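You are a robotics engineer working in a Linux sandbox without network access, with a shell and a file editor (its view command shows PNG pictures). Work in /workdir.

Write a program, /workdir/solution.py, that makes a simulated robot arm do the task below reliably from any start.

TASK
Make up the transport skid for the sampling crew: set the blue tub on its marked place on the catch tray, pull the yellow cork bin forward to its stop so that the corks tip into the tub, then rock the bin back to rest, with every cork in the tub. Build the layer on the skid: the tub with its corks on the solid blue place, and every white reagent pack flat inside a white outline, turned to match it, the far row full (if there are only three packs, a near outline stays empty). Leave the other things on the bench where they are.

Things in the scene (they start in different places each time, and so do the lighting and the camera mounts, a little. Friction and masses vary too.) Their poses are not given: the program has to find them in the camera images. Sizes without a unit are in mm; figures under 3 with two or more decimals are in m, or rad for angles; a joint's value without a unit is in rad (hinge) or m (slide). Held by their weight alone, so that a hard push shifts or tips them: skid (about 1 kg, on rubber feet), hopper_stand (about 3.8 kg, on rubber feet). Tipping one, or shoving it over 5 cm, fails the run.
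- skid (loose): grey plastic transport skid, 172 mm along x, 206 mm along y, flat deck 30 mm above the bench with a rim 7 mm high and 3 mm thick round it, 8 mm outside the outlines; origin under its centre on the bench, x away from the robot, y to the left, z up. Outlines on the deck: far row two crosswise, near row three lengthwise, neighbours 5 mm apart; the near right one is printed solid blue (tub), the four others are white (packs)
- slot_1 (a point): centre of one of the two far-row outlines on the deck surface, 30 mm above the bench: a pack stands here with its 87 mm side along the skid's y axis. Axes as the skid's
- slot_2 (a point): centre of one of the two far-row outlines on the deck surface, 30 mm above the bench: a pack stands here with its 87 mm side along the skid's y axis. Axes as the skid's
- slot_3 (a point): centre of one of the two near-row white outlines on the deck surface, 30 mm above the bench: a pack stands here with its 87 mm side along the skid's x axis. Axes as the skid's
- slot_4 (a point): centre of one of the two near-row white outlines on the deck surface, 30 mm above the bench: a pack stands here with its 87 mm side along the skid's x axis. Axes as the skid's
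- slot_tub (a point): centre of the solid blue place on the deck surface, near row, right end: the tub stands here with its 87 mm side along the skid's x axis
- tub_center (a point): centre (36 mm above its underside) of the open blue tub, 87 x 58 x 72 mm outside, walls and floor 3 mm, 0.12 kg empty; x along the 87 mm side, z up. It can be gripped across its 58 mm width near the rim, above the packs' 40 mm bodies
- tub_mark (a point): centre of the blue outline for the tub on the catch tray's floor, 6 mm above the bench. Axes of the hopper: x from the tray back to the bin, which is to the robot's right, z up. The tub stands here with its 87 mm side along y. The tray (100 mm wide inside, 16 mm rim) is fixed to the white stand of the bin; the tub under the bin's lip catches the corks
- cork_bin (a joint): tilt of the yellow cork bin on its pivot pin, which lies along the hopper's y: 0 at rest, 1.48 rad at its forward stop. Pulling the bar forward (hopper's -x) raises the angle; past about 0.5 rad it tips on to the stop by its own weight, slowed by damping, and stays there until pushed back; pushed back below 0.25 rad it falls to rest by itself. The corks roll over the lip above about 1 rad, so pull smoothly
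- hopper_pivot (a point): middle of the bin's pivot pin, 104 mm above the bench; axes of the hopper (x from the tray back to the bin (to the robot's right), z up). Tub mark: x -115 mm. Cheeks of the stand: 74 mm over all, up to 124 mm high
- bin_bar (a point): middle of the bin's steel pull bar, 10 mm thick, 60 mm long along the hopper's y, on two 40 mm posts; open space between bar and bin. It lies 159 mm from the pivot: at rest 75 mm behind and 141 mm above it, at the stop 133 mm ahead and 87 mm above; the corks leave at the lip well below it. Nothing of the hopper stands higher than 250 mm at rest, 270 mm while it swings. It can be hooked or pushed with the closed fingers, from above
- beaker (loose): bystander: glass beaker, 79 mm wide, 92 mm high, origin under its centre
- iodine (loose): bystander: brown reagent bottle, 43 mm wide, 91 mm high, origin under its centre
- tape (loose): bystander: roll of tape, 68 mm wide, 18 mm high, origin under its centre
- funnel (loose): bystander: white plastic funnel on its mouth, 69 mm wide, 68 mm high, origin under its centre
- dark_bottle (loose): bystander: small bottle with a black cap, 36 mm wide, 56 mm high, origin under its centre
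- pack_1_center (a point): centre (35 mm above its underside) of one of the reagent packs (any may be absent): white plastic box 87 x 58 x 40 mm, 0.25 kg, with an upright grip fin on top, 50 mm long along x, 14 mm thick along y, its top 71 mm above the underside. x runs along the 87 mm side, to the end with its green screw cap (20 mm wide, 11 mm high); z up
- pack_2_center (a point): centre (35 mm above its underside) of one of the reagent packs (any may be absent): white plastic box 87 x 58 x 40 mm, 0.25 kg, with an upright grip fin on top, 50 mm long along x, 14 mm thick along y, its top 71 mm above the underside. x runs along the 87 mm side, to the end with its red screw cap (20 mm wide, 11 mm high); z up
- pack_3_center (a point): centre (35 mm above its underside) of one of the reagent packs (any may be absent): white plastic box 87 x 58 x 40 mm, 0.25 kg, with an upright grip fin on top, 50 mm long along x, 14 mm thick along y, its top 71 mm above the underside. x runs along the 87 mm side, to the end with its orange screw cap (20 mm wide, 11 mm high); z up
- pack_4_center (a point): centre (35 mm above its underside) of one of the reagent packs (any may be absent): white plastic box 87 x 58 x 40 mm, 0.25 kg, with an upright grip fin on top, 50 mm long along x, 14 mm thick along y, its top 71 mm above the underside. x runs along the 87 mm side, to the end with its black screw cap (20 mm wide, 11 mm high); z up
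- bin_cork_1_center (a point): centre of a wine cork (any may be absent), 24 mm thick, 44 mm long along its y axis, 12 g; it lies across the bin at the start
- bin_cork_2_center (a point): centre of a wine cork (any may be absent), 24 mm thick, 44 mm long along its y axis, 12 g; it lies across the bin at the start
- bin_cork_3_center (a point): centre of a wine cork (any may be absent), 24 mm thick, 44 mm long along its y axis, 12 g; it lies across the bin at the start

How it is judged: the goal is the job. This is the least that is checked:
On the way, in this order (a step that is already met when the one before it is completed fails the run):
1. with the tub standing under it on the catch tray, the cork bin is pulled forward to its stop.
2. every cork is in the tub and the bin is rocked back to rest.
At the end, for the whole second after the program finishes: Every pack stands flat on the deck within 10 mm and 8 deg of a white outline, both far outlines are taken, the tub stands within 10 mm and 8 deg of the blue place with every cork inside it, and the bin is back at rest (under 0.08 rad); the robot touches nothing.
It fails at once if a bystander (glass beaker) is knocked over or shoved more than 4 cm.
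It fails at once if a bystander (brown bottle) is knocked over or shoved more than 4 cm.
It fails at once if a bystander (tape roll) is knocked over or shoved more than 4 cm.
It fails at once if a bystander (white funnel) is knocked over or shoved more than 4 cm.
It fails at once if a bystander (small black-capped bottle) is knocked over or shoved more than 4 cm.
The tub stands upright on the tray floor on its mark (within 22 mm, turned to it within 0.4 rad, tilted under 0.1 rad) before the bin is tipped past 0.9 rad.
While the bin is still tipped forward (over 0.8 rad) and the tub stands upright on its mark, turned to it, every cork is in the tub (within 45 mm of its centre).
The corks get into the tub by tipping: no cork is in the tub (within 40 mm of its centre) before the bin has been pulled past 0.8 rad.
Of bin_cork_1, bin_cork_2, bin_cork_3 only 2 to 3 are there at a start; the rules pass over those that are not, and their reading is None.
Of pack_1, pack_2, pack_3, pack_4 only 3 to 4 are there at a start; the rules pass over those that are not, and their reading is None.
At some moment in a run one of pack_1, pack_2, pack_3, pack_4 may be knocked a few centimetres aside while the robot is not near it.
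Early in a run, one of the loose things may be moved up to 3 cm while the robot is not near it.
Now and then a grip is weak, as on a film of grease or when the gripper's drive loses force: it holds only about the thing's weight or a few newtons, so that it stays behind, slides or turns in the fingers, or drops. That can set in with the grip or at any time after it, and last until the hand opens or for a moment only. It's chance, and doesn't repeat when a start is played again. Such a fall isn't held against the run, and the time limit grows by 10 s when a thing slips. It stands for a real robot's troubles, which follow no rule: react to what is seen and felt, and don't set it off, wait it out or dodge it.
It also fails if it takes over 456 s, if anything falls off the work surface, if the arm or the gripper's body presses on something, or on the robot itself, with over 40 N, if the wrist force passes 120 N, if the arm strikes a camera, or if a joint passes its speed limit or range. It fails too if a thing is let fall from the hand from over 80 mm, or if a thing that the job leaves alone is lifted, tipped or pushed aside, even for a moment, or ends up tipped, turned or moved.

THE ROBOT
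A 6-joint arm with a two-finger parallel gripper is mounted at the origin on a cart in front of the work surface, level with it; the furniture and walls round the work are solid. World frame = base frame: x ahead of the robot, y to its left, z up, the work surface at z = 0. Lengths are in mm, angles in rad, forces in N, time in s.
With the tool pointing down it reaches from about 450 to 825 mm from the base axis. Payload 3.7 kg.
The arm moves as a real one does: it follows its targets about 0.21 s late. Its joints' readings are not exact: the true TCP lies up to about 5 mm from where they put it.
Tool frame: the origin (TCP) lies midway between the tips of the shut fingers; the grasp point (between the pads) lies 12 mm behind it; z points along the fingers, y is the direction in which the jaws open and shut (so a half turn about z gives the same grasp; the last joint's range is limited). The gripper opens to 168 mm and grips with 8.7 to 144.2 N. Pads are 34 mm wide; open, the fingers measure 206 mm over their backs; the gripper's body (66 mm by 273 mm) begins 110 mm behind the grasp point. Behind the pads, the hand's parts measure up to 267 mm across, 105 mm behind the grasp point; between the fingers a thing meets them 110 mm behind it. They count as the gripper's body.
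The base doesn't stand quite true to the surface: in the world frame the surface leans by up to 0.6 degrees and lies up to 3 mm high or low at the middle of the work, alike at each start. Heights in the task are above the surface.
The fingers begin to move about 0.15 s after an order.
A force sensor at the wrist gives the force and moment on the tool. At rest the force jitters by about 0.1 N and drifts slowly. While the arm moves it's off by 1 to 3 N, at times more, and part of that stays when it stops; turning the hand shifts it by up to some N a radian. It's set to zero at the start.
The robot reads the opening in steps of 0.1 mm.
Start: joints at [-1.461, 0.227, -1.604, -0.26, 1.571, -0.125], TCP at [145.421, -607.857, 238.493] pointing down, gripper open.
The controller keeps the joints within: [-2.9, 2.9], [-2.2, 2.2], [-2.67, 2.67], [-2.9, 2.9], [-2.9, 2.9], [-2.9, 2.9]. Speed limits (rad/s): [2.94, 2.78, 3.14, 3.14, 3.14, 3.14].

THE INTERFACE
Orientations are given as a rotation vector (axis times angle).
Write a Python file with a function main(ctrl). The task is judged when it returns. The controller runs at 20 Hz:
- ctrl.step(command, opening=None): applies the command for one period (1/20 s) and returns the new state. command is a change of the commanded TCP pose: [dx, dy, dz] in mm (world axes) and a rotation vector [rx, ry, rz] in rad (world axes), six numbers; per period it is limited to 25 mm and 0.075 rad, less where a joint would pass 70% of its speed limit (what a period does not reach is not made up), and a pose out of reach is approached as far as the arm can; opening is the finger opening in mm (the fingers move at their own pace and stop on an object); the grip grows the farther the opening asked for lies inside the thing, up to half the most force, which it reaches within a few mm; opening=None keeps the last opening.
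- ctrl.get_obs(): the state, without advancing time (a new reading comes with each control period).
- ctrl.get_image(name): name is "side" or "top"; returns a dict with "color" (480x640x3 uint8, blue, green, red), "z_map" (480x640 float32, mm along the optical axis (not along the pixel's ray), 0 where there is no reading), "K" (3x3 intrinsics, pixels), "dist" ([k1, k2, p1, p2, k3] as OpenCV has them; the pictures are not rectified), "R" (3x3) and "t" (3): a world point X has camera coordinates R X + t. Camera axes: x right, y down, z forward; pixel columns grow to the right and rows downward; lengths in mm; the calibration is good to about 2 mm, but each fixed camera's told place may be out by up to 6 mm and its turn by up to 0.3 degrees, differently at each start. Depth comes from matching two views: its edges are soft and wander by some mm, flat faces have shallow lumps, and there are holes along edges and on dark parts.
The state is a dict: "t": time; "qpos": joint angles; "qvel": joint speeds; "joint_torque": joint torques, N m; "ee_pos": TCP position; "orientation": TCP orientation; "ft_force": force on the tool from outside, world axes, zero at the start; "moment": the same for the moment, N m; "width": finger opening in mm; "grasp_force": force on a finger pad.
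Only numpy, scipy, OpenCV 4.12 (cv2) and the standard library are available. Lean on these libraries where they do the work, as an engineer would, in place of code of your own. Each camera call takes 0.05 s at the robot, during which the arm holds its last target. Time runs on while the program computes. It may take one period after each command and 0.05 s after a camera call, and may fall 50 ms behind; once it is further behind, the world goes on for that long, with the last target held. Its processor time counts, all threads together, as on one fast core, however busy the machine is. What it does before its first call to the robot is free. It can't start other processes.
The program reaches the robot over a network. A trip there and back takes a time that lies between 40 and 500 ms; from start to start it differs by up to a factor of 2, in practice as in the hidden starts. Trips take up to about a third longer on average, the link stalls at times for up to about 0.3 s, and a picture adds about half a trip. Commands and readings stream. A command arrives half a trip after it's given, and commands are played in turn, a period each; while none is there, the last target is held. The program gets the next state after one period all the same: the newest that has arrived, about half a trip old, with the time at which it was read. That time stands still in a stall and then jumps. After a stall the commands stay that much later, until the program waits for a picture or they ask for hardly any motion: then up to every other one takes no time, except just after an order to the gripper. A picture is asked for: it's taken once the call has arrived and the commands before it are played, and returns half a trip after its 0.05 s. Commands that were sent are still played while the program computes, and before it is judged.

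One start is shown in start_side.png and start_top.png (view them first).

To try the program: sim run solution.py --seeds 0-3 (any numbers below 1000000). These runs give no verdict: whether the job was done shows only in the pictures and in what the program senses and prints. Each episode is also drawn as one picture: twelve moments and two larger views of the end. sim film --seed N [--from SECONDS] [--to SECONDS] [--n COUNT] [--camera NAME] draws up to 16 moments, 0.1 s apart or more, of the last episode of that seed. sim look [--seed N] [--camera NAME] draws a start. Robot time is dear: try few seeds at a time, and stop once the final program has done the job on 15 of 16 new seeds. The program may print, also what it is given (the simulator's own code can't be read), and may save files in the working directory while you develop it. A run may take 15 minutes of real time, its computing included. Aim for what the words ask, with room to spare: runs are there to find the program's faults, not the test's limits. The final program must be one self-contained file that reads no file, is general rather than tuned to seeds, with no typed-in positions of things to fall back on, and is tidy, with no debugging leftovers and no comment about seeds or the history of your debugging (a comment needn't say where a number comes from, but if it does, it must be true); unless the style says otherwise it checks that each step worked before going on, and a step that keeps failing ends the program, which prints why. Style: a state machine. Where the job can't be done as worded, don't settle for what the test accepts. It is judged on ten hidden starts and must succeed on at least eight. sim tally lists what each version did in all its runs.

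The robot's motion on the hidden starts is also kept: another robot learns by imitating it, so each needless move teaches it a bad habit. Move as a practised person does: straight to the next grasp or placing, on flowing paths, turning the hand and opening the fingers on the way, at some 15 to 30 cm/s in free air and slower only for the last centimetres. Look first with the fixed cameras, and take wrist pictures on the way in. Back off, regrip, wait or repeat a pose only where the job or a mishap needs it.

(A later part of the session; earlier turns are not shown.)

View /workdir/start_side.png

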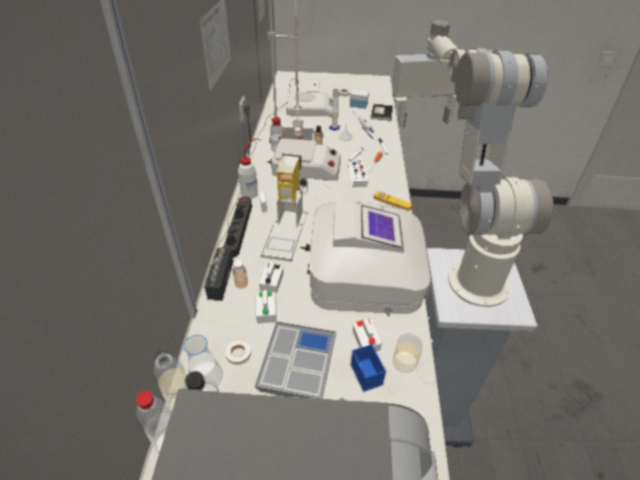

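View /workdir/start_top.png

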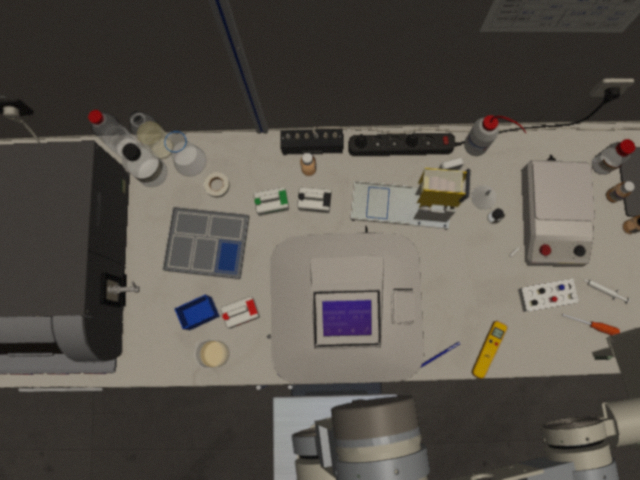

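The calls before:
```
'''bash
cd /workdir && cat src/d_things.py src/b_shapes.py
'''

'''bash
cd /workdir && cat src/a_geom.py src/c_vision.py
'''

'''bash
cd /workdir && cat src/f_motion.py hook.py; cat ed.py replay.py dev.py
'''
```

```text
# --------------------------------------------------------------------------------------
# The things of the job, and how each is found and held
# --------------------------------------------------------------------------------------

class Grip:
    """A way to hold a thing: the tool's pose in the thing's frame, leaning about the jaws' axis."""

    def __init__(self, width, tip, yaw, lean=0.0, cost=0.0):
        self.width, self.cost = width, cost
        self.tool = level_pose(*tip, yaw) @ pose(rotvec=(np.pi, 0, 0)) @ pose(rotvec=(0, lean, 0))


def grips_from_above(width, height, yaw, leans, cost):
    """The grips whose lowest finger corner is at the given height."""
    return [Grip(width, (0, 0, height + PAD_WIDTH / 2 * abs(np.sin(lean))), yaw + flip, lean, cost + 4 * abs(lean))
            for lean in np.radians(leans) for flip in (0, np.pi)]


def grips_all_round(height):
    """Grips on the body from any side, for a thing that has fallen over."""
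    return [Grip(width, (0, 0, height), yaw + flip, lean)
            for width, yaw in ((WIDTH, 0), (LENGTH, np.pi / 2))
            for lean in np.radians(np.arange(-180, 180, 15)) for flip in (0, np.pi)]


class Thing:
    """Something with a shape and a patch of telling colour; its pose is None until it is found."""

    MAX_MISFIT, MIN_SOLID, MIN_SCORE = 0.62, 0.6, 4.0
    TURNS = pose(rotvec=np.radians(np.arange(0, 360, 10))[:, None] * (0, 0, 1))
    ALL_TURNS = pose(rotvec=Rotation.random(1500, random_state=0).as_rotvec())

    def __init__(self, name, shape, colour, anchors, patch_area):
        self.name, self.shape, self.colour = name, shape, colour
        self.anchors, self.patch_area = np.array(anchors, float), patch_area
        self.probes, faces = shape.probes(np.ptp(shape.vertices[:, 0]) / 5)
        self.probe_normals = shape.normals[faces]
        self.probe_coloured = self.is_coloured(self.probes)
        self.pose = None
        self.lost = False

    def is_coloured(self, points):
        return np.ones(len(points), bool)

    def contains(self, points, margin):
        local = apply(np.linalg.inv(self.pose), points)
        vertices = self.shape.vertices
        return np.all((local > vertices.min(axis=0) - margin) & (local < vertices.max(axis=0) + margin), axis=-1)

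    def accepts(self, found):
        return found.visible > MIN_VISIBLE and found.misfit < self.MAX_MISFIT and found.solid >= self.MIN_SOLID

    def seen_clearly(self, found, views):
        """Whether a fit is good enough to correct the pose by a millimetre or two."""
        return found.visible > 0.83

    def score(self, frames, view, mask):
        """How well each of many poses explains the depths and the coloured pixels of a view."""
        sight = view.camera[:3, 3] - frames[0, :3, 3]
        facing = np.maximum((sight / np.linalg.norm(sight)) @ frames[:, :3, :3] @ self.probe_normals.T, 0)
        pixels, depth = view.project(apply(frames, self.probes))
        index = view.index(pixels)
        beyond = np.nan_to_num(view.depth[index] - depth, nan=-10)
        solid = np.maximum(1 - (beyond / 12) ** 2, -1.0 * (beyond > 0))
        painted = np.where(self.probe_coloured, 4.0 * mask[index] - 1, -1.0 * mask[index]) * (beyond > -18)
        return np.sum(facing * (solid + painted), axis=1) / np.sqrt(facing.sum(axis=1))

    def guesses(self, view, support):
        """Likely poses, the best first: upright at the height support(point), or any way up without one."""
        mask, random, results = view.mask(self.colour), np.random.default_rng(0), []
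        turns = self.TURNS if support else self.ALL_TURNS
        spread = np.array([6, 6, 0, 0, 0, 0.1] if support else [6, 6, 6, 0.15, 0.15, 0.15])
        for patch in view.blobs(self.colour, *self.patch_area):
            frames = np.repeat(turns, len(self.anchors), axis=0)
            frames[:, :3, 3] = patch.mean(axis=0) - apply(turns, self.anchors).reshape(-1, 3)
            if support:
                frames[:, 2, 3] = support(patch.mean(axis=0))
            for scale in (1, 0.7, 0.4):
                best = np.repeat(frames[np.argsort(-self.score(frames, view, mask))[:4]], 20, axis=0)
                jitter = random.normal(size=(len(best), 6)) * spread * scale
                jitter[::20] = 0
                frames = nudge(best, jitter)
            scores = self.score(frames, view, mask)
            results.append((scores.max(), frames[scores.argmax()]))
        results.sort(key=lambda result: -result[0])
        return [frame for score, frame in results[:2] if score > self.MIN_SCORE]

    def search(self, views, support, solids=()):
        for view in views:
            for guess in self.guesses(view, support):
                found = fit(self.shape, guess, views, STANDING if support else TUMBLED, solids)
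                if self.accepts(found):
                    self.pose, self.lost = found.pose, False
                    return True
        return False


class Pack(Thing):
    GRIPS = (grips_from_above(FIN_THICKNESS, PACK_BODY + 6, 0, range(-40, 41, 10), 0)
             + grips_from_above(FIN_THICKNESS, PACK_BODY + 13, 0, range(-10, 11, 10), 0.5)
             + grips_from_above(FIN_LENGTH, PACK_BODY + 15, np.pi / 2, range(-40, 41, 10), 5))
    BODY_GRIPS = grips_all_round(24)

    def __init__(self, colour):
        anchors = [(LABEL_X, 0, PACK_BODY), (CAP_X, 0, PACK_BODY + 8)]
        super().__init__(f"{colour} pack", PACK, colour, anchors, (10, 330))

    def is_coloured(self, points):
        x, y, z = points.T
        return (np.abs(x) > FIN_LENGTH / 2 + 0.5) & (np.abs(y) < 15) & (z > PACK_BODY - 0.5)


class Tub(Thing):
    """Held by its ends: across its width, the gripper's long body would strike the bin."""

    MIN_SOLID, MIN_SCORE = 0.0, 5.0
    GRIPS = (grips_from_above(LENGTH, TUB_HEIGHT - 22, np.pi / 2, range(-30, 31, 15), 0)
             + grips_from_above(LENGTH, TUB_HEIGHT - 16, np.pi / 2, range(-30, 31, 15), 0.5))
    BODY_GRIPS = grips_all_round(40) + grips_from_above(WIDTH, TUB_HEIGHT - 16, 0, range(-30, 31, 15), 0)

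    def __init__(self):
        super().__init__("tub", TUB, "blue", [(0, 0, 30)], (150, 4000))

    def seen_clearly(self, found, views):
        return found.visible > 0.45 and all(view.name == "top" for view in views)

    def is_blocked_by(self, pack):
        tool = self.pose @ Grip(LENGTH, (0, 0, PACK_BODY), np.pi / 2).tool
        return pack.contains(apply(tool, finger_points(LENGTH + 24)), 10).any()


class Cork(Thing):
    """A cork that lies outside the tub."""

    GRIPS = BODY_GRIPS = grips_from_above(CORK_THICKNESS, 6, 0, range(-40, 41, 10), 0)

    def __init__(self, patch, height):
        super().__init__("stray cork", CORK, "orange", [], ())
        centre, axes = cv2.PCACompute(patch[:, :2].copy(), None)
        self.pose = level_pose(*centre[0], height, np.arctan2(*axes[0, ::-1]))


class Skid(Thing):
    def __init__(self):
        super().__init__("skid", SKID, "blue", [TUB_SLOT[:3, 3]], (200, 1200))

    def is_coloured(self, points):
        return np.all(np.abs(points - TUB_SLOT[:3, 3]) < (LENGTH / 2, WIDTH / 2, 1), axis=1)

    def seen_clearly(self, found, views):
        return found.visible > 0.6 or distance(found.pose, self.pose) > 3


class Hopper(Thing):
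    MAX_MISFIT = 0.7

    def __init__(self):
        super().__init__("hopper", TRAY, "yellow", [], (60, 4000))
        self.angle = 0.0

    def search(self, views, support):
        """The tub's mark is the faint blue outline on the tray in front of the yellow bin."""
        view = views[0]
        patches = [patch for patch in view.blobs(self.colour, *self.patch_area) if np.median(patch[:, 2]) > PIVOT[2]]
        if not patches:
            return False
        blueness = np.log(view.colour[..., 0] + np.float32(20)) - np.log(view.colour[..., 2] + np.float32(20))
        ridge = cv2.morphologyEx(cv2.GaussianBlur(blueness, (0, 0), 1), cv2.MORPH_TOPHAT, np.ones((7, 7)))
        tries = grid(np.arange(-175, -95, 4), np.arange(-12, 52, 4), np.radians(np.arange(-126, -50, 4)))
        frames = (pose(np.median(np.vstack(patches), axis=0) * (1, 1, 0), tries[:, 2:] * (0, 0, 1))
                  @ pose(tries * (1, 1, 0)))
        corners = np.c_[rectangle(WIDTH - 4, LENGTH - 4), np.full(4, TRAY_FLOOR)]
        outline = np.linspace(corners, np.roll(corners, 1, axis=0), 5, endpoint=False).reshape(-1, 3)
        strength = ridge[view.index(view.project(apply(frames, outline))[0])]
        found = fit(self.shape, frames[np.sqrt(np.clip(strength, 0, 0.1)).sum(axis=1).argmax()], views)
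        if self.accepts(found):
            self.pose, self.lost = found.pose, False
        return self.accepts(found)

    def bin_pose(self, angle):
        return self.pose @ pose(PIVOT, np.multiply.outer(angle, (0, -1, 0)))

    def bar(self, angle):
        return apply(self.bin_pose(angle), [BAR])[..., 0, :]

    def cork_tint(self, view):
        """The colour of the bin's clear lid over the hindmost cork, less that beside it; None if it is hidden."""
        spots = np.array([grid(np.arange(27, 42, 2), np.arange(-5, 6, 2) + y, [143]) for y in (-13, 15)])
        spots = apply(self.bin_pose(0.0), spots)
        if np.mean(np.abs(view.seen_beyond(spots)) < 15) < 0.9:
            return None
        return np.subtract(*view.colour[view.index(view.project(spots)[0])].mean(axis=1))

    def see_angle(self, views):
        """Read the bin's tilt from the depths; close to either end, its weight holds it there."""
        angles = np.arange(-0.1, BIN_STOP + 0.1, 0.01)
        frames = self.bin_pose(angles)
        probes, faces = BIN.probes(7)
        scores = np.zeros(len(angles))
        for view in views:
            sight = view.camera[:3, 3] - frames[0, :3, 3]
            facing = np.maximum((sight / np.linalg.norm(sight)) @ frames[:, :3, :3] @ BIN.normals[faces].T, 0)
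            beyond = view.seen_beyond(apply(frames, probes))
            scores += np.nansum(facing * np.maximum(1 - (beyond / 12) ** 2, -1.0 * (beyond > 0)), axis=1)
        angle = angles[scores.argmax()]
        print('   bin angle %.2f'%angle) #DBG
        self.angle = 0.0 if angle < 0.12 else BIN_STOP if angle > BIN_STOP - 0.12 else angle
        return self.angle


# --------------------------------------------------------------------------------------
# Shapes, as flat faces that can be drawn into a picture
# --------------------------------------------------------------------------------------

LENGTH, WIDTH = 87.0, 58.0          # footprint of a pack and of the tub
PACK_BODY, PACK_TOP, FIN_LENGTH, FIN_THICKNESS = 40.0, 71.0, 50.0, 14.0
CAP_X, LABEL_X = 33.0, -34.0        # a pack's cap, and the label of the same colour at its other end
TUB_HEIGHT = 72.0
CORK_LENGTH, CORK_THICKNESS = 44.0, 24.0
SKID_SIZE, DECK_SIZE = (172.0, 206.0), (166.0, 200.0)
DECK_HEIGHT, TRAY_FLOOR = 30.0, 6.0
FAR_SLOTS = [level_pose(46, y, DECK_HEIGHT, np.pi / 2) for y in (46, -46)]
NEAR_SLOTS = [level_pose(-31.5, y, DECK_HEIGHT, 0) for y in (63, 0)]
PACK_SLOTS = FAR_SLOTS + NEAR_SLOTS
TUB_SLOT = level_pose(-31.5, -63, DECK_HEIGHT, 0)

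PIVOT = np.array([115.0, 0.0, 104.0])       # from the bench under the tub's mark
BAR = np.array([75.0, 0.0, 141.0])          # from the pivot, with the bin at rest
BAR_LENGTH = 70.0                           # over its rounded ends
BIN_STOP = 1.48

HAND_SIZE, HAND_FRONT, HAND_BACK = (66.0, 273.0), -122.0, -256.0    # the gripper's body, tool frame
PAD_WIDTH, FINGER_THICKNESS = 34.0, 19.0


def rectangle(size_x, size_y, x=0.0, y=0.0):
    return np.array([(1, 1), (-1, 1), (-1, -1), (1, -1)]) * (size_x / 2, size_y / 2) + (x, y)


def circle(diameter, x=0.0):
    angle = np.arange(8) * np.pi / 4
    return np.c_[np.cos(angle), np.sin(angle)] * diameter * 0.52 + (x, 0)


def sheet(outline, z, paint):
    """A level face; it looks up if the outline runs anticlockwise."""
    return [(np.c_[outline, np.full(len(outline), z)], paint)]


def walls(outline, low, high, paint):
    """Upright faces round an outline, shaded by the quarter they look to."""
    count = len(outline)
    return [(np.array([(*a, low), (*b, low), (*b, high), (*a, high)]), f"{paint} {4 * i // count}")
            for i, (a, b) in enumerate(zip(outline, np.roll(outline, -1, axis=0)))]


def prism(outline, low, high, paint):
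    return sheet(outline[::-1], low, paint + " under") + walls(outline, low, high, paint) + sheet(outline, high, paint)


class Shape:
    """Convex faces in drawing order. Faces of one paint share a colour, read from the picture."""

    def __init__(self, faces):
        names = list(dict.fromkeys(paint for _, paint in faces))
        self.paint_names = names
        self.paints = np.array([names.index(paint) for _, paint in faces])
        self.vertices = np.vstack([corners for corners, _ in faces])
        self.starts = np.cumsum([0] + [len(corners) for corners, _ in faces])
        normals = np.array([np.cross(c[1] - c[0], c[2] - c[1]) for c, _ in faces])
        self.normals = normals / np.linalg.norm(normals, axis=1, keepdims=True)

    def probes(self, spacing):
        """Points spread over the faces, and the face that each lies on."""
        points, faces = [], []
        for face, corners in enumerate(np.split(self.vertices, self.starts[1:-1])):
            sides = corners[[1, -1]] - corners[0]
            counts = np.maximum(np.rint(np.linalg.norm(sides, axis=1) / spacing).astype(int), 1)
            for cell in np.ndindex(*counts):
                points.append(corners.mean(axis=0) + ((np.array(cell) + 0.5) / counts - 0.5) @ sides)
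                faces.append(face)
        return np.array(points), np.array(faces)


def skid_faces():
    faces = prism(rectangle(*SKID_SIZE), 6, DECK_HEIGHT, "deck")
    for slot in PACK_SLOTS:
        size = np.abs(slot[:2, :2]) @ (LENGTH, WIDTH)
        faces += sheet(rectangle(*size, *slot[:2, 3]), DECK_HEIGHT, "line")
        faces += sheet(rectangle(*(size - 7), *slot[:2, 3]), DECK_HEIGHT, "deck")
    return (faces + sheet(rectangle(LENGTH - 9, WIDTH - 9, *TUB_SLOT[:2, 3]), DECK_HEIGHT, "blue")
            + walls(rectangle(*DECK_SIZE)[::-1], DECK_HEIGHT, DECK_HEIGHT + 7, "rim")
            + walls(rectangle(*SKID_SIZE), DECK_HEIGHT, DECK_HEIGHT + 7, "deck"))


def tray_faces():
    """The front of the catch tray, in the hopper's frame, whose origin is under the tub's mark."""
    inner, outer = rectangle(156, 100, x=12), rectangle(162, 106, x=12)
    rim = walls(inner[::-1], TRAY_FLOOR, 16, "rim") + walls(outer, 0, 16, "edge")
    return (sheet(outer, 16, "floor") + sheet(inner, TRAY_FLOOR, "floor")
            + sheet(rectangle(WIDTH - 1, LENGTH - 1), TRAY_FLOOR, "line")
            + sheet(rectangle(WIDTH - 7, LENGTH - 7), TRAY_FLOOR, "floor")
            + [(corners, paint) for corners, paint in rim if corners[:, 0].min() < 0])


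def tub_faces():
    outer, inner = rectangle(LENGTH, WIDTH), rectangle(LENGTH - 6, WIDTH - 6)
    faces = (sheet(outer, 3, "floor") + walls(inner[::-1], 3, TUB_HEIGHT, "inside")
             + walls(outer, 0, TUB_HEIGHT, "outside") + sheet(outer[::-1], 0, "under"))
    for i in range(4):
        faces += sheet(np.array([outer[i - 1], outer[i], inner[i], inner[i - 1]]), TUB_HEIGHT, "rim")
    return faces


SKID = Shape(skid_faces())
TRAY = Shape(tray_faces())
PACK = Shape(prism(rectangle(LENGTH, WIDTH), 0, PACK_BODY, "body")
             + sheet(rectangle(17, 38, x=LABEL_X), PACK_BODY, "label")
             + prism(circle(20, x=CAP_X), PACK_BODY, PACK_BODY + 11, "cap")
             + prism(rectangle(FIN_LENGTH, FIN_THICKNESS), PACK_BODY, PACK_TOP, "fin"))
TUB = Shape(tub_faces())
CORK = Shape(prism(rectangle(CORK_LENGTH, CORK_THICKNESS), 0, CORK_THICKNESS, "cork"))
BIN = Shape(prism(rectangle(84, 58, x=21), 25, 143, "bin"))         # at rest, about its pivot
BIN_WITH_BAR = Shape(prism(rectangle(104, 62, x=29), 0, 146, "bin"))
STAND = Shape(prism(rectangle(90, 86, x=PIVOT[0] + 27), 0, 124, "stand"))
HAND = Shape(prism(rectangle(*HAND_SIZE), HAND_BACK, HAND_FRONT - 7, "body")
             + sheet(rectangle(62, 262)[::-1], HAND_BACK, "plate")
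             + walls(circle(61), HAND_BACK - 60, HAND_BACK, "wrist"))
```

```text
from collections import Counter
from functools import partial
from itertools import product

import cv2
import numpy as np
from scipy import ndimage
from scipy.spatial.transform import Rotation

cv2.setNumThreads(1)

# --------------------------------------------------------------------------------------
# Poses (4 x 4 matrices, mm) and the arm's kinematics
# --------------------------------------------------------------------------------------

SHOULDER_HEIGHT, UPPER_ARM, FOREARM = 309.58, 334.60, 325.74
WRIST_LINK, WRIST_OFFSET, TOOL_LENGTH = 230.16, 78.0, 313.39
JOINT_RANGE = np.array([2.9, 2.2, 2.67, 2.9, 2.9, 2.9])


def pose(position=(0, 0, 0), rotvec=(0, 0, 0)):
    """One pose, or a stack of them, from positions and rotation vectors."""
    position, rotvec = np.broadcast_arrays(np.asarray(position, float), np.asarray(rotvec, float))
    result = np.zeros(position.shape[:-1] + (4, 4))
    result[..., :3, :3] = Rotation.from_rotvec(rotvec.copy()).as_matrix()
    result[..., :3, 3] = position
    result[..., 3, 3] = 1
    return result


def level_pose(x, y, z, yaw):
    return pose((x, y, z), (0, 0, yaw))


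def yaw_of(frame):
    return np.arctan2(frame[..., 1, 0], frame[..., 0, 0])


def tilt_of(frame):
    return np.arccos(np.clip(frame[2, 2], -1, 1))


def distance(first, second):
    return np.linalg.norm((first - second)[..., :3, 3], axis=-1)


def wrap(angle, period=2 * np.pi):
    return (angle + period / 2) % period - period / 2


def grid(*axes):
    return np.stack(np.meshgrid(*axes, indexing="ij"), axis=-1).reshape(-1, len(axes)).astype(float)


def apply(frame, points):
    return np.asarray(points, float) @ np.swapaxes(frame[..., :3, :3], -1, -2) + frame[..., None, :3, 3]


def nudge(frame, twist):
    """Shift a pose and turn it about its own origin, both in outer axes."""
    result = pose(frame[..., :3, 3] + twist[..., :3], twist[..., 3:])
    result[..., :3, :3] = result[..., :3, :3] @ frame[..., :3, :3]
    return result


def twist_between(start, end):
    turn = Rotation.from_matrix(end[..., :3, :3] @ np.swapaxes(start[..., :3, :3], -1, -2))
    return np.concatenate([end[..., :3, 3] - start[..., :3, 3], turn.as_rotvec()], axis=-1)


def arm_chain(q):
    """Shoulder, elbow, fourth joint (on the forearm and on the wrist link) and wrist centre."""
    pitch = np.cumsum(q[..., 1:4] * (1, -1, 1), axis=-1)
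    reach = np.cumsum(np.sin(pitch) * (UPPER_ARM, FOREARM, WRIST_LINK), axis=-1)
    rise = np.cumsum(np.cos(pitch) * (UPPER_ARM, FOREARM, WRIST_LINK), axis=-1)
    used = np.array([0, 1, 1, 1, 1])
    reach, rise = reach[..., [0, 0, 1, 1, 2]] * used, rise[..., [0, 0, 1, 1, 2]] * used
    plan = (reach + 1j * WRIST_OFFSET * np.array([0, 0, 0, 1, 1])) * np.exp(1j * q[..., :1])
    return np.stack([plan.real, plan.imag, SHOULDER_HEIGHT + rise], axis=-1)


def forward_kinematics(q):
    angles = np.stack([q[..., 0], q[..., 1] - q[..., 2] + q[..., 3], q[..., 4] - np.pi / 2], axis=-1)
    turn = (Rotation.from_euler("ZYZ", angles) * Rotation.from_euler("y", np.pi / 2)
            * Rotation.from_rotvec((q[..., 5:] + np.pi) * (0, 0, 1)))
    return pose(arm_chain(q)[..., -1, :] + turn.apply((0, 0, TOOL_LENGTH)), turn.as_rotvec())


def inverse_kinematics(tool):
    """Elbow-up joint angles for one tool pose or a stack; NaN where out of reach."""
    wrist = tool[..., :3, 3] - TOOL_LENGTH * tool[..., :3, 2]
    with np.errstate(invalid="ignore"):
        radius = np.sqrt(wrist[..., 0] ** 2 + wrist[..., 1] ** 2 - WRIST_OFFSET ** 2)
        base = np.arctan2(wrist[..., 1], wrist[..., 0]) - np.arctan2(WRIST_OFFSET, np.nan_to_num(radius))
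        turn = (Rotation.from_rotvec(base[..., None] * (0, 0, -1))
                * Rotation.from_matrix(tool[..., :3, :3]) * Rotation.from_euler("y", -np.pi / 2))
        pitch, swing, roll = np.moveaxis(turn.as_euler("YZX"), -1, 0)
        pitch = wrap(pitch - np.pi / 2) + np.pi / 2
        reach = radius - WRIST_LINK * np.sin(pitch)
        rise = wrist[..., 2] - SHOULDER_HEIGHT - WRIST_LINK * np.cos(pitch)
        bend = np.arccos((reach ** 2 + rise ** 2 - UPPER_ARM ** 2 - FOREARM ** 2) / (2 * UPPER_ARM * FOREARM))
    shoulder = np.arctan2(reach, rise) - np.arctan2(FOREARM * np.sin(bend), UPPER_ARM + FOREARM * np.cos(bend))
    return np.stack([base, shoulder, -bend, pitch - shoulder - bend, swing + np.pi / 2, wrap(roll - np.pi)], axis=-1)


# --------------------------------------------------------------------------------------
# Calibration. Things are placed in the bench frame: the world frame, set true to the surface
# --------------------------------------------------------------------------------------

class Calibration:
    """Kalman filter on the small errors of the camera mounts, the joint zeros and the bench plane."""

    CAMERA = {"top": slice(0, 6), "side": slice(6, 12)}
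    JOINTS, BENCH = slice(12, 18), slice(18, 21)
    SPREAD = np.array(2 * ([3.0] * 3 + [0.003] * 3) + [0.0025] * 3 + [0.004] * 3 + [2.0, 0.007, 0.007])

    def __init__(self):
        self.errors = np.zeros(len(self.SPREAD))
        self.covariance = np.diag(self.SPREAD ** 2)
        self.sightings = 0
        self.cameras = {}

    def bench_from_world(self, errors):
        bench = errors[..., self.BENCH]
        return pose(bench[..., :1] * (0, 0, 1), bench[..., [1, 2, 0]] * (1, 1, 0))

    def camera(self, view, errors=None):
        errors = self.errors if errors is None else errors
        mount = errors[..., self.CAMERA[view.name]]
        return self.bench_from_world(errors) @ view.told @ pose(mount[..., :3], mount[..., 3:])

    def tool(self, q, errors=None):
        errors = self.errors if errors is None else errors
        return self.bench_from_world(errors) @ forward_kinematics(q + errors[..., self.JOINTS])

    def joints(self, tool):
        """The joint readings at which the tool truly has the given pose."""
        in_world = np.linalg.inv(self.bench_from_world(self.errors)) @ tool
        return inverse_kinematics(in_world) - self.errors[self.JOINTS]

    def linearise(self, function):
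        steps = self.SPREAD * 0.01
        values = function(self.errors + np.vstack([np.zeros_like(steps), np.diag(steps)]))
        return values[0], (values[1:] - values[0]).T / steps

    def update(self, mismatch, noise):
        """Take in a measurement: mismatch(errors) should be zero, to within the noise covariance."""
        value, slope = self.linearise(mismatch)
        weight = np.linalg.inv(slope @ self.covariance @ slope.T + noise)
        if value @ weight @ value > 40:
            return
        gain = self.covariance @ slope.T @ weight
        self.errors = self.errors - gain @ value
        self.cameras.clear()
        self.covariance = self.covariance - gain @ slope @ self.covariance

    def see_bench(self, view):
        sample = np.zeros(view.depth.shape, bool)
        sample[::4, ::4] = True
        points = view.points(sample)
        points = points[in_work_area(points)]
        terms = np.c_[points[:, :2], np.ones(len(points))]
        plane = np.zeros(3)
        for band in (20, 12, 8, 6, 6):
            near = np.abs(points[:, 2] - terms @ plane) < band
            plane = np.linalg.lstsq(terms[near], points[near, 2], rcond=None)[0]
        spots = rectangle(*(2 * points[near, :2].std(axis=0)), *points[near, :2].mean(axis=0))
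        seen = apply(np.linalg.inv(view.camera), np.c_[spots, spots @ plane[:2] + plane[2]])
        self.update(lambda errors: apply(self.camera(view, errors), seen)[..., 2], np.eye(4) * 1.3 ** 2)

    def see_hand(self, view):
        found = fit(HAND, self.tool(view.q), [view], slack=(6, 6, 6, 0.01, 0.01, 0.01),
                    blurs=(0.0,) if self.sightings > 3 else (2.0, 0.0), rounds=4)
        self.sightings += 1
        if found.visible < 0.3:
            return
        seen = np.linalg.inv(view.camera) @ found.pose
        self.update(lambda errors: twist_between(self.tool(view.q, errors), self.camera(view, errors) @ seen),
                    found.covariance + np.diag([0.6] * 3 + [0.004] * 3) ** 2)

    def see_twice(self, shape, guess, views):
        """Both cameras must put a thing in the same place."""
        fits = [fit(shape, guess, [view]) for view in views]
        if min(found.visible for found in fits) < 0.6:
            return
        height = np.median(shape.vertices[:, 2])
        seen = [apply(np.linalg.inv(view.camera) @ found.pose, [(0, 0, height)]) for view, found in zip(views, fits)]

        def mismatch(errors):
            spots = []
            for view, point in zip(views, seen):
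                camera = self.camera(view, errors)
                ray = apply(camera, point)[:, 0] - camera[:, :3, 3]
                spots.append(camera[:, :2, 3] + ray[:, :2] * (height - camera[:, 2, 3:]) / ray[:, 2:])
            return spots[0] - spots[1]

        self.update(mismatch, np.eye(2) * 0.7 ** 2)


# --------------------------------------------------------------------------------------
# Pictures, and fitting a shape to them
# --------------------------------------------------------------------------------------

AREA_LOW, AREA_HIGH = np.array([200.0, -560.0]), np.array([840.0, 560.0])    # within the arm's reach

CAMERAS = ("top", "side")
HUES = {"red": (0, 6), "orange": (13, 5), "yellow": (24, 5), "green": (67, 14), "blue": (109, 8)}   # centre, half width


def in_work_area(points):
    return np.all((points[..., :2] > AREA_LOW) & (points[..., :2] < AREA_HIGH), axis=-1)


class View:
    """One rectified picture, with the robot's state when it was taken."""

    def __init__(self, name, image, state, calibration):
        self.name, self.calibration = name, calibration
        self.q, self.opening = np.array(state["qpos"]), state["width"]
        self.K = np.asarray(image["K"], float)
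        self.size = image["z_map"].shape[::-1]
        maps = cv2.initUndistortRectifyMap(self.K, np.asarray(image["dist"]), None, self.K, self.size, cv2.CV_32FC1)
        self.colour = cv2.remap(image["color"], *maps, cv2.INTER_LINEAR)
        self.hsv = cv2.cvtColor(self.colour, cv2.COLOR_BGR2HSV)
        self.depth = cv2.remap(image["z_map"], *maps, cv2.INTER_NEAREST)
        self.depth[self.depth <= 0] = np.nan
        self.told = np.linalg.inv(pose(image["t"], Rotation.from_matrix(image["R"]).as_rotvec()))

    @property
    def camera(self):
        known = self.calibration.cameras
        if self.name not in known:
            known[self.name] = self.calibration.camera(self)
        return known[self.name]

    def screened(self, frame, solids):
        """The pixels covered by the fingers, and by those of the solids that stand in front of a pose."""
        mask, tool = np.zeros(self.depth.shape, np.uint8), self.calibration.tool(self.q)
        fingers = [grid((-PAD_WIDTH / 2, PAD_WIDTH / 2), side * (self.opening / 2 + np.array([0, FINGER_THICKNESS])),
                        (0, HAND_FRONT)) for side in (1, -1)]
        outlines = list(self.project(apply(tool, fingers))[0])
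        for shape, other in solids:
            if distance(other, frame) < 150 and (other - frame)[:2, 3] @ (self.camera - frame)[:2, 3] > 0:
                outlines += np.split(self.project(apply(other, shape.vertices))[0], shape.starts[1:-1])
        for outline in outlines:
            cv2.fillConvexPoly(mask, cv2.convexHull(np.rint(outline).astype(np.int32)), 1)
        return cv2.erode(mask, np.ones((3, 3), np.uint8)) > 0

    def rays(self, columns, rows):
        x, y = np.meshgrid((columns - self.K[0, 2]) / self.K[0, 0], (rows - self.K[1, 2]) / self.K[1, 1])
        return np.dstack([x, y, np.ones_like(x)])

    def points(self, mask):
        """Where on the bench the pixels of a mask lie."""
        rows, columns = np.nonzero(mask)
        rays = np.c_[columns, rows, np.ones(len(rows))] @ np.linalg.inv(self.K).T
        return apply(self.camera, rays * self.depth[rows, columns, None])

    def project(self, points):
        local = apply(np.linalg.inv(self.camera), points)
        return (local @ self.K.T)[..., :2] / local[..., 2:], local[..., 2]

    def index(self, pixels):
        return tuple(np.clip(np.rint(pixels[..., axis]).astype(int), 0, self.size[axis] - 1) for axis in (1, 0))

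    def seen_beyond(self, points):
        """How far behind each point lies the surface that the camera saw; NaN where it saw none."""
        pixels, depth = self.project(points)
        return self.depth[self.index(pixels)] - depth

    def mask(self, colour):
        hue, saturation, value = cv2.split(self.hsv)
        if colour == "black":
            return (value < 0.42 * np.percentile(value[::8, ::8], 92)) & (saturation < 110)
        centre, half_width = HUES[colour]
        hues = (np.abs(wrap(np.arange(256) - centre, 180)) <= half_width).astype(np.uint8)
        return (cv2.LUT(hue, hues) > 0) & (saturation > 90) & (value > 15)

    def blobs(self, colour, least, most):
        """The points of each patch of a colour that covers between least and most pixels."""
        _, labels, stats, _ = cv2.connectedComponentsWithStats(self.mask(colour).astype(np.uint8))
        camera = self.camera
        for label, (x, y, width, height, area) in enumerate(stats):
            if label and least <= area <= most:
                window = np.s_[y:y + height, x:x + width]
                patch, depth = labels[window] == label, self.depth[window]
                if np.isfinite(depth).any():
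                    depth = np.nan_to_num(depth, nan=np.nanmedian(depth))
                    rays = self.rays(np.arange(x, x + width), np.arange(y, y + height))
                    points = apply(camera, rays[patch] * depth[patch, None])
                    if in_work_area(points.mean(axis=0)) and -10 < points[:, 2].mean() < 290:
                        yield points


class Comparison:
    """A shape drawn at a pose and set against one view: normal equations for the pose, and scores."""

    FINE = 3                # sub-pixels per pixel
    LENS_BLUR = 1.0         # pixels
    DEPTH_NOISE = 4.0       # mm

    def __init__(self, shape, frame, view, screened, blur):
        self.matrix, self.vector = np.zeros((6, 6)), np.zeros(6)
        self.visible, self.solid, self.misfit, self.colours = 0.0, 1.0, np.inf, {}
        self.camera, self.focal = view.camera, view.K[0, 0]
        local = np.linalg.inv(self.camera) @ frame
        self.origin = local[:3, 3]
        vertices = apply(local, shape.vertices)
        pixels = (vertices @ view.K.T)[:, :2] / vertices[:, 2:]
        sigma = np.hypot(self.LENS_BLUR, blur)
        reach = int(round(2.2 * sigma))
        low = np.maximum(pixels.min(axis=0).astype(int) - reach - 4, 0)
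        high = np.minimum(pixels.max(axis=0).astype(int) + reach + 6, view.size)
        if np.any(high - low < 10):
            return
        window = np.s_[low[1]:high[1], low[0]:high[0]]
        size = tuple(map(int, high - low))

        normals = shape.normals @ local[:3, :3].T
        offsets = np.sum(normals * vertices[shape.starts[:-1]], axis=1)
        facing = np.flatnonzero(offsets < 0)
        corners = np.rint(((pixels - low + 0.5) * self.FINE - 0.5) * 16).astype(np.int32)
        drawn = np.zeros((size[1] * self.FINE, size[0] * self.FINE), np.uint8)
        for face in facing:
            cv2.fillConvexPoly(drawn, corners[shape.starts[face]:shape.starts[face + 1]], int(face) + 1, shift=4)
        faces = np.ascontiguousarray(drawn[self.FINE // 2::self.FINE, self.FINE // 2::self.FINE])
        inside = faces > 0
        disc = cv2.getStructuringElement(cv2.MORPH_ELLIPSE, (2 * reach + 1,) * 2)
        nearest = np.where(inside, faces, cv2.dilate(faces, disc)).astype(int) - 1

        rays = view.rays(np.arange(low[0], high[0]), np.arange(low[1], high[1]))
        slant = np.minimum(np.einsum("ijk,ijk->ij", rays, normals[nearest]), -1e-3)
        depth = np.clip(offsets[nearest] / slant, vertices[:, 2].min(), vertices[:, 2].max())
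        front = cv2.erode(np.where(inside, depth, depth.max()).astype(np.float32), disc)
        hidden = screened[window] | (view.depth[window] < np.where(nearest >= 0, front, depth.min()) - 25)
        hidden = cv2.dilate(hidden.astype(np.uint8), disc) > 0
        used = (nearest >= 0) & ~hidden
        self.visible = np.sum(inside & ~hidden) / max(inside.sum(), 1)
        if np.sum(inside & ~hidden) < 30:
            return

        picture = view.colour[window].astype(np.float32)
        outside = (nearest < 0).astype(np.float32) * np.where(hidden, np.float32(1e-3), np.float32(1))
        backdrop = (cv2.GaussianBlur(picture * outside[..., None], (0, 0), reach)
                    / (cv2.GaussianBlur(outside, (0, 0), reach)[..., None] + 1e-12))
        if blur:
            picture = cv2.GaussianBlur(picture, (0, 0), blur)
        paints = np.unique(shape.paints[facing])
        cover = []
        for paint in paints:
            table = np.zeros(256, np.uint8)
            table[1 + np.flatnonzero(shape.paints == paint)] = 255
            share = cv2.resize(cv2.LUT(drawn, table), size, interpolation=cv2.INTER_AREA)
            cover.append(cv2.GaussianBlur(share.astype(np.float32) / 255, (0, 0), sigma))
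        colours = self.match_colours(picture, backdrop, np.dstack(cover), used, rays[used], depth[used], sigma)
        self.colours = {shape.paint_names[paint]: colour for paint, colour in zip(paints, colours)}

        gap = (view.depth[window] - depth) * slant
        flat = (inside & ~hidden & np.isfinite(gap) & (slant < -0.5)
                & (cv2.morphologyEx(np.where(inside, depth, 0).astype(np.float32), cv2.MORPH_GRADIENT,
                                    np.ones((5, 5), np.uint8)) < 20))
        if flat.any():
            self.match_depths(gap[flat], rays[flat] * depth[flat, None], normals[nearest[flat]])

    def match_colours(self, picture, backdrop, cover, used, rays, depth, sigma):
        behind = backdrop * (1 - cover.sum(axis=2, keepdims=True))
        shares, wanted = cover[used], (picture - behind)[used]
        mean = picture[used].mean(axis=0)
        weight = np.ones(len(shares), np.float32)
        for _ in range(3):
            weighted = shares.T * weight
            colours = np.linalg.solve(weighted @ shares + 0.05 * np.eye(len(weighted)), weighted @ wanted + 0.05 * mean)
            colours = np.clip(colours, 0, 255).astype(np.float32)
            residual = wanted - shares @ colours
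            square = np.einsum("ij,ij->i", residual, residual)
            scale = max(np.percentile(square, 80), 60.0)
            weight = 1 / (1 + square / (3 * scale))
        self.misfit = np.sqrt(square.mean() / picture[used].var(axis=0).sum())
        drawing = cover @ colours + behind
        slope_x = cv2.Sobel(drawing, cv2.CV_32F, 1, 0, ksize=1, scale=0.5)[used]
        slope_y = cv2.Sobel(drawing, cv2.CV_32F, 0, 1, ksize=1, scale=0.5)[used]
        push = np.stack([-slope_x, -slope_y, slope_x * rays[:, :1] + slope_y * rays[:, 1:2]], axis=-1)
        push *= (self.focal / depth)[:, None, None]
        edge = shares.max(axis=1) < 0.99
        weight = weight / (1 + 8 * (1 - shares.sum(axis=1)))        # the backdrop is only a guess
        self.add(np.repeat(rays[edge] * depth[edge, None], 3, axis=0), push[edge].reshape(-1, 3),
                 residual[edge].ravel(), np.repeat(weight[edge] / (10 * scale * sigma ** 2), 3))
        return colours

    def match_depths(self, gap, points, normals):
        self.solid = np.mean(np.abs(gap) < 2.5 * self.DEPTH_NOISE)
        weight = 1 / (1 + (gap / (1.5 * self.DEPTH_NOISE)) ** 2)
        self.add(points, normals, gap, weight / (20 * self.DEPTH_NOISE ** 2))

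    def add(self, points, directions, residual, weight):
        """Moving each point along its direction (camera axes) would take up its residual."""
        to_bench = self.camera[:3, :3].T
        rows = np.hstack([directions @ to_bench, np.cross(points - self.origin, directions) @ to_bench])
        self.matrix += (rows.T * weight) @ rows
        self.vector += (rows.T * weight) @ residual


class Fit:
    """A fitted pose, scored in the view that shows most of the shape."""

    def __init__(self, frame, comparisons):
        best = max(comparisons, key=lambda comparison: round(comparison.visible, 1))
        self.pose = frame
        self.visible, self.solid, self.misfit, self.colours = best.visible, best.solid, best.misfit, best.colours
        self.covariance = np.linalg.inv(sum(c.matrix for c in comparisons) + np.diag([1e-4] * 3 + [1.0] * 3))


MIN_VISIBLE = 0.3                               # share of a shape that a fit needs to see
STANDING = (30, 30, 1e-3, 1e-6, 1e-6, 0.5)      # free to slide and to turn on its support
TUMBLED = (30, 30, 30, 0.5, 0.5, 0.5)


def fit(shape, frame, views, slack=STANDING, solids=(), blurs=(2.0, 0.0), rounds=6):
    """Gauss-Newton from a guessed pose, first on blurred pictures and then on sharp ones.

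    slack says how far the pose may stray from the guess, along and about each axis; solids may hide the shape.
    """
    guess, stiffness = frame, np.diag(1 / np.square(slack))
    radius = np.linalg.norm(shape.vertices, axis=1).max()
    screens = [view.screened(frame, solids) for view in views]
    for blur in blurs:
        for _ in range(rounds):
            comparisons = [Comparison(shape, frame, view, screen, blur) for view, screen in zip(views, screens)]
            step = np.linalg.solve(sum(c.matrix for c in comparisons) + stiffness,
                                   sum(c.vector for c in comparisons) + stiffness @ twist_between(frame, guess))
            frame = nudge(frame, step)
            if np.linalg.norm(step[:3]) + 0.5 * radius * np.linalg.norm(step[3:]) < 0.25 + 0.5 * blur:
                break
    return Fit(frame, comparisons)
```

```text
# --------------------------------------------------------------------------------------
# Motion
# --------------------------------------------------------------------------------------

PERIOD = 0.05
TRAVEL_SPEED, TURN_SPEED, JOINT_SPEED = 270.0, 1.15, 1.5      # mm/s, rad/s, rad/s
CORNER_SPEED = 100.0
SERVO_LAG = 0.06            # targets lead the path by this much, so that the arm doesn't cut its corners
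HEADROOM = 24.0             # over whatever the hand or its load passes


class StepFailed(Exception):
    """A step did not work; the machine goes on in the given state, or else by looking at the scene again."""

    def __init__(self, reason, then=None):
        super().__init__(reason)
        self.then = then


def box_points(size_x, size_y, z, y=0.0):
    return grid(np.linspace(-0.5, 0.5, int(size_x / 17) + 2) * size_x,
                np.linspace(-0.5, 0.5, int(size_y / 17) + 2) * size_y + y, np.atleast_1d(z))


def finger_points(opening):
    return np.vstack([box_points(PAD_WIDTH, FINGER_THICKNESS, (0, -25, -60), side * (opening + FINGER_THICKNESS) / 2)
                      for side in (1, -1)])


def body_points(opening):
    """The underside and the flanks of the gripper's body, and the slides that carry the fingers."""
    flanks = grid(np.array([-0.5, 0.5]) * HAND_SIZE[0], np.linspace(-0.5, 0.5, 10) * HAND_SIZE[1],
                  np.linspace(HAND_FRONT, HAND_BACK, 4)[1:])
    return np.vstack([box_points(*HAND_SIZE, HAND_FRONT), flanks, box_points(40, opening + 100, HAND_FRONT + 8),
                      box_points(64, 64, -375)])


def hand_points(opening):
    return np.vstack([body_points(opening), finger_points(opening)])


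def passable(frames):
    """Whether the arm can go through the poses with no joint near its limit or wrapping round."""
    q = inverse_kinematics(frames)
    return np.all(np.abs(q) < JOINT_RANGE - 0.08) and np.all(q[:, 2] < -0.3) and np.abs(np.diff(q, axis=0)).max() < 2


def blend(start, end, shares):
    return nudge(np.broadcast_to(start, (len(shares), 4, 4)), np.outer(shares, twist_between(start, end)))


def turning(start, end):
    """The angle the hand turns through between two poses; infinite if the joints don't allow it."""
    if not passable(blend(start, end, np.linspace(0, 1, 5))):
        return np.inf
    return np.linalg.norm(twist_between(start, end)[3:])


def ease(seconds):
    """Shares of a move for each period, starting and ending at rest."""
    return (1 - np.cos(np.linspace(0, np.pi, int(seconds / PERIOD) + 2)[1:])) / 2


def raised(frame, height):
    return pose((0, 0, height)) @ frame


def plan_arch(start, end, points, heights, early_points=None):
    """Poses from start to end: straight up, over the obstacles in the lowest arch, and straight down.

    The points (tool frame) are kept clear all the way, the early points for the first part of it.
    """
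    shares = np.linspace(0, 1, 41)
    straight = blend(start, end, shares)
    across = np.cross(end[:3, 3] - start[:3, 3], (0, 0, 1))
    best, least = None, np.inf
    for bend in (0, 0.12, -0.12, 0.24, -0.24):
        frames = straight.copy()
        frames[:, :3, 3] += np.outer(4 * shares * (1 - shares), bend * across)
        lift = heights.lift_needed(apply(frames, points))
        if early_points is not None:
            lift[:14] = np.maximum(lift[:14], heights.lift_needed(apply(frames[:14], early_points)))
        needed = frames[:, 2, 3] + np.maximum(lift + HEADROOM, 0)
        needed[np.abs(needed - start[2, 3]) < 4] = start[2, 3]
        outline = np.r_[np.c_[shares * 1000, needed], [(0, -1000), (1000, -1000)]].astype(np.float32)
        hull = np.sort(cv2.convexHull(outline, returnPoints=False).ravel())[:-2]
        frames[:, 2, 3] = np.interp(shares, shares[hull], needed[hull])
        frames = np.concatenate([[start], frames, [end]])
        length = np.linalg.norm(np.diff(frames[:, :3, 3], axis=0), axis=1).sum()
        if length < least and passable(frames):
            best, least = frames, length
    return best


def pace(frames, leave_speed, arrive_speed):
    """Resample a path for each period: gentle at its ends, brisk between, with the corners rounded."""
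    twists = twist_between(frames[0], frames)
    steps = np.diff(twists, axis=0)
    joint_steps = np.nan_to_num(np.abs(np.diff(inverse_kinematics(frames), axis=0))).max(axis=1)
    spans = np.max([np.linalg.norm(steps[:, :3], axis=1) / TRAVEL_SPEED,
                    np.linalg.norm(steps[:, 3:], axis=1) / TURN_SPEED, joint_steps / JOINT_SPEED], axis=0)
    knots = np.r_[0, np.cumsum(spans + 1e-9)] * TRAVEL_SPEED
    upright = (np.abs(steps[[0, -1], 2]) > 1) & (np.linalg.norm(steps[[0, -1], :2], axis=1) < 1e-3) & (len(frames) > 2)
    along = [0.0]
    while along[-1] < knots[-1]:
        done = along[-1]
        # Slower at the top of the upright parts, so that the rounding stays within the headroom.
        to_corner = np.abs(done - np.array([knots[1] - HEADROOM / 2, knots[-2] + HEADROOM / 2]))[upright]
        speed = min(TRAVEL_SPEED, leave_speed + 5 * done, arrive_speed + 3.5 * (knots[-1] - done),
                    CORNER_SPEED + 8 * max(to_corner.min(initial=np.inf) - HEADROOM / 2, 0))
        along.append(done + speed * PERIOD)
    samples = np.column_stack([np.interp(np.pad(along, 4, mode="edge"), knots, column) for column in twists.T])
    samples = ndimage.gaussian_filter1d(samples, 2.6, axis=0, mode="nearest", radius=5)
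    samples += SERVO_LAG / PERIOD * np.gradient(samples, axis=0) * np.minimum(np.arange(len(samples)) / 6, 1)[:, None]
    samples[-1] = twists[-1]
    return nudge(np.broadcast_to(frames[0], (len(samples), 4, 4)), samples)


class Robot:
    """Streams bench-frame tool poses to the controller and keeps the newest state."""

    def __init__(self, ctrl, calibration):
        self.ctrl, self.calibration = ctrl, calibration
        self.state = ctrl.get_obs()
        self.q = np.array(self.state["qpos"])           # as last commanded
        self.opening = self.state["width"]

    @property
    def tool(self):
        return self.calibration.tool(self.q)

    @property
    def sag(self):
        """How far the tool, as read, is from where it was sent."""
        return self.state["ee_pos"] - forward_kinematics(self.q)[:3, 3]

    def follow(self, frames, openings=None, alarm=None):
        """Play one pose each period. If alarm() goes off, brake along the path and return False."""
        joints = self.calibration.joints(frames)
        if not np.isfinite(joints).all():
            raise StepFailed("a pose is out of reach")
        joints = np.vstack([self.q, joints])
        targets = forward_kinematics(joints)
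        commands = twist_between(targets[:-1], targets[1:])
        for index, command in enumerate(commands):
            if openings is not None:
                self.opening = float(openings[index])
            self.state, self.q = self.ctrl.step(command, self.opening), joints[index + 1]
            if alarm and alarm():
                braking = index + 1 + np.cumsum([0.75, 0.5, 0.25])
                ahead = np.column_stack([np.interp(braking, range(len(joints)), column) for column in joints.T])
                self.follow(self.calibration.tool(ahead))
                return False
        return True

    def hold(self, seconds, opening=None):
        if opening is not None:
            self.opening = float(opening)
        for _ in range(int(np.ceil(seconds / PERIOD - 1e-6))):
            self.state = self.ctrl.step(np.zeros(6), self.opening)

    def wait_for(self, condition, seconds):
        for _ in range(round(seconds / PERIOD)):
            if condition():
                break
            self.hold(PERIOD)
        return condition()

    def picture(self, name):
        image = self.ctrl.get_image(name)
        self.state = self.ctrl.get_obs()
        return View(name, image, self.state, self.calibration)



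# ---------------- dev wrapper
import pickle, time, traceback
np.set_printoptions(precision=1,suppress=True,linewidth=200)
class Rec:
    def __init__(s,c): s.c=c;s.ev=[];s.t=0;s.o=None
    def get_obs(s): o=s.c.get_obs();s.ev.append(('obs',o));s.t=o['t'];s.o=o;return o
    def step(s,cmd,opening=None): o=s.c.step(cmd,opening);s.ev.append(('step',o,np.array(cmd),opening));s.t=o['t'];s.o=o;return o
    def get_image(s,n): i=s.c.get_image(n);s.ev.append(('img',dict(i),n));return i
def instrument(r,log):
    def wrapstate(n):
        f=getattr(Job,n)
        def g(self,*a,**k):
            r.ev.append(('state',n));x=f(self,*a,**k)
            if n=='choose' and getattr(x,'__name__','')=='pick':
                t=self.transfer;log('%.1f %s at %s yaw %.0f tilt %.0f grip w%.0f cost %.1f open %.0f/%.0f'%(r.t,self.step,t.thing.pose[:3,3],np.degrees(yaw_of(t.thing.pose)),np.degrees(tilt_of(t.thing.pose)),t.grip.width,t.grip.cost,t.approach_opening,t.release_opening))
            return x
        g.__name__=n;setattr(Job,n,g)
    for n in 'survey choose check_grip regrip approach shift back_out pick carry set_down take_bar pull rock_back recover inspect'.split(): wrapstate(n)
def summary(job):
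    sc=job.scene
    if sc:
        for t in sc.packs+[sc.tub]:
            L=np.linalg.inv(sc.skid.pose)@t.pose;s=min(PACK_SLOTS+[TUB_SLOT],key=lambda s:np.linalg.norm(s[:3,3]-L[:3,3]))
            print('   END',t.name,s[:2,3],(L-s)[:3,3],'%.1f deg'%np.degrees(wrap(yaw_of(L)-yaw_of(s),np.pi)),t in job.confirmed)
def main(ctrl):
    r=Rec(ctrl);instrument(r,print);job=Job(r)
    try: job.run()
    except BaseException: print(traceback.format_exc()[-900:])
    summary(job)
    st=None;pk={}
    for e in r.ev:
        if e[0]=='state' and e[1]!='choose': st=e[1]
        elif e[0] in('step','obs'):
            f=np.linalg.norm(e[1]['ft_force'])
            if f>pk.get(st,(0,))[0]: pk[st]=(f,e[1]['t'])
    print('   peaks',' '.join('%s %.0f@%.0f'%(k,*v) for k,v in pk.items() if v[0]>6))
    fn='data/run_%d.pkl'%(abs([e for e in r.ev if e[0]=='img'][0][1]['t'][1])*1000)
    print('t=%.1f'%r.t,'pictures',''.join(e[2][0] for e in r.ev if e[0]=='img'),'LOG',fn)
    for e in r.ev:
        if e[0]=='img': e[1]['color']=cv2.imencode('.png',e[1]['color'])[1];e[1]['z_map']=cv2.imencode('.png',np.rint(np.clip(e[1]['z_map'],0,3000)*8).astype(np.uint16))[1]
    pickle.dump(r.ev,open(fn,'wb'))
def edit(f,*pairs):
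    f=[g for g in __import__('glob').glob('src/*.py') if g.startswith('src/'+f)][0];s=open(f).read()
    for p in pairs:
        if len(p)==2:
            assert s.count(p[0])==1,(s.count(p[0]),p[0]);s=s.replace(*p)
        else:
            a=s.index(p[0]);b=s.index(p[1],a);s=s[:a]+p[2]+s[b:]
    open(f,'w').write(s)
import dev
from dev import *
class End(BaseException): pass
def decode(i):
    if i['color'].ndim==3: return i
    return dict(i,color=cv2.imdecode(i['color'],1),z_map=cv2.imdecode(i['z_map'],-1).astype(np.float32)/8)
class Play:
    def __init__(s,seed): s.ev=[e for e in pickle.load(open(f'data/r{seed}.pkl','rb')) if e[0]!='state'];s.i=0;s.t=0;s.o=s.ev[0][1]
    def get_obs(s):
        if s.i<len(s.ev) and s.ev[s.i][0]=='obs': s.o=s.ev[s.i][1];s.i+=1;s.t=s.o['t']
        return s.o
    def step(s,c,o=None):
        if s.i>=len(s.ev): raise End
        if s.ev[s.i][0]=='step': s.o=s.ev[s.i][1];s.i+=1;s.t=s.o['t']
        return s.o
    def get_image(s,n):
        while s.i<len(s.ev) and s.ev[s.i][0]!='img': s.i+=1
        if s.i>=len(s.ev) or s.ev[s.i][2]!=n: print('replay diverged');raise End
        s.i+=1;return decode(s.ev[s.i-1][1])
def replay(seed,after=None):
    P=Play(seed);j=Job(P);look=j.look
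    def l(*a,**k):
        r=look(*a,**k)
        if after: after(j,P.t)
        return r
    j.look=l
    try: j.run()
    except (End,SystemExit): pass
    return j
if __name__=='__main__':
    ims=[]
    def after(j,t):
        print('%.1f'%t,j.step,[v.name for v in j.views],' | '.join('%s%s %.1f %.1f %.1f'%(th.name[:3],'*' if th in j.confirmed else '!' if th.lost else '?',*th.pose[:2,3],np.degrees(yaw_of(th.pose))) for th in j.scene.things))
        for th in j.scene.things:
            if len(sys.argv)>2 and th.name.startswith(sys.argv[2]):
                for v in j.views: o=overlay(th.shape,th.pose,v,320,w=71 if th.shape in(PACK,TUB) else None);cv2.putText(o,'%.1f'%t,(0,15),0,.6,(0,0,255),2);ims.append(o)
    replay(sys.argv[1],after)
    if ims: sheetof(ims,6)
import os;os.environ['OPENBLAS_NUM_THREADS']='1'
import glob
exec(compile(''.join(open(f).read() for f in sorted(glob.glob('src/*.py'))),'solution.py','exec'))
import pickle,time,sys
np.set_printoptions(precision=2,suppress=True,linewidth=170)
def overlay(shape,frame,v,size=500,w=None):
    px,_=v.project(apply(frame,shape.vertices));c=((px.min(0)+px.max(0))/2).round()
    w=w or int((px.max(0)-px.min(0)).max()/2+8)*2+1
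    p=cv2.getRectSubPix(v.colour,(w,w),tuple(c)).astype(np.float32);p=(p/p.max())**.8*255
    o=cv2.resize(p.astype(np.uint8),(size,size),interpolation=cv2.INTER_CUBIC)
    q=((px-c+w//2+.5)*size/w-.5)
    L=np.linalg.inv(v.camera)@frame
    for i,n in enumerate(shape.normals):
        if (L[:3,:3]@n)@apply(L,shape.vertices[shape.starts[i]][None])[0]<0:
            cv2.polylines(o,[np.rint(q[shape.starts[i]:shape.starts[i+1]]).astype(np.int32)],True,(255,0,255),1)
    return o
def sheetof(ims,n,f='pics/a.png'):
    ims=list(ims)
    while len(ims)%n: ims.append(ims[0]*0)
    cv2.imwrite(f,np.vstack([np.hstack(ims[i:i+n]) for i in range(0,len(ims),n)]))
```

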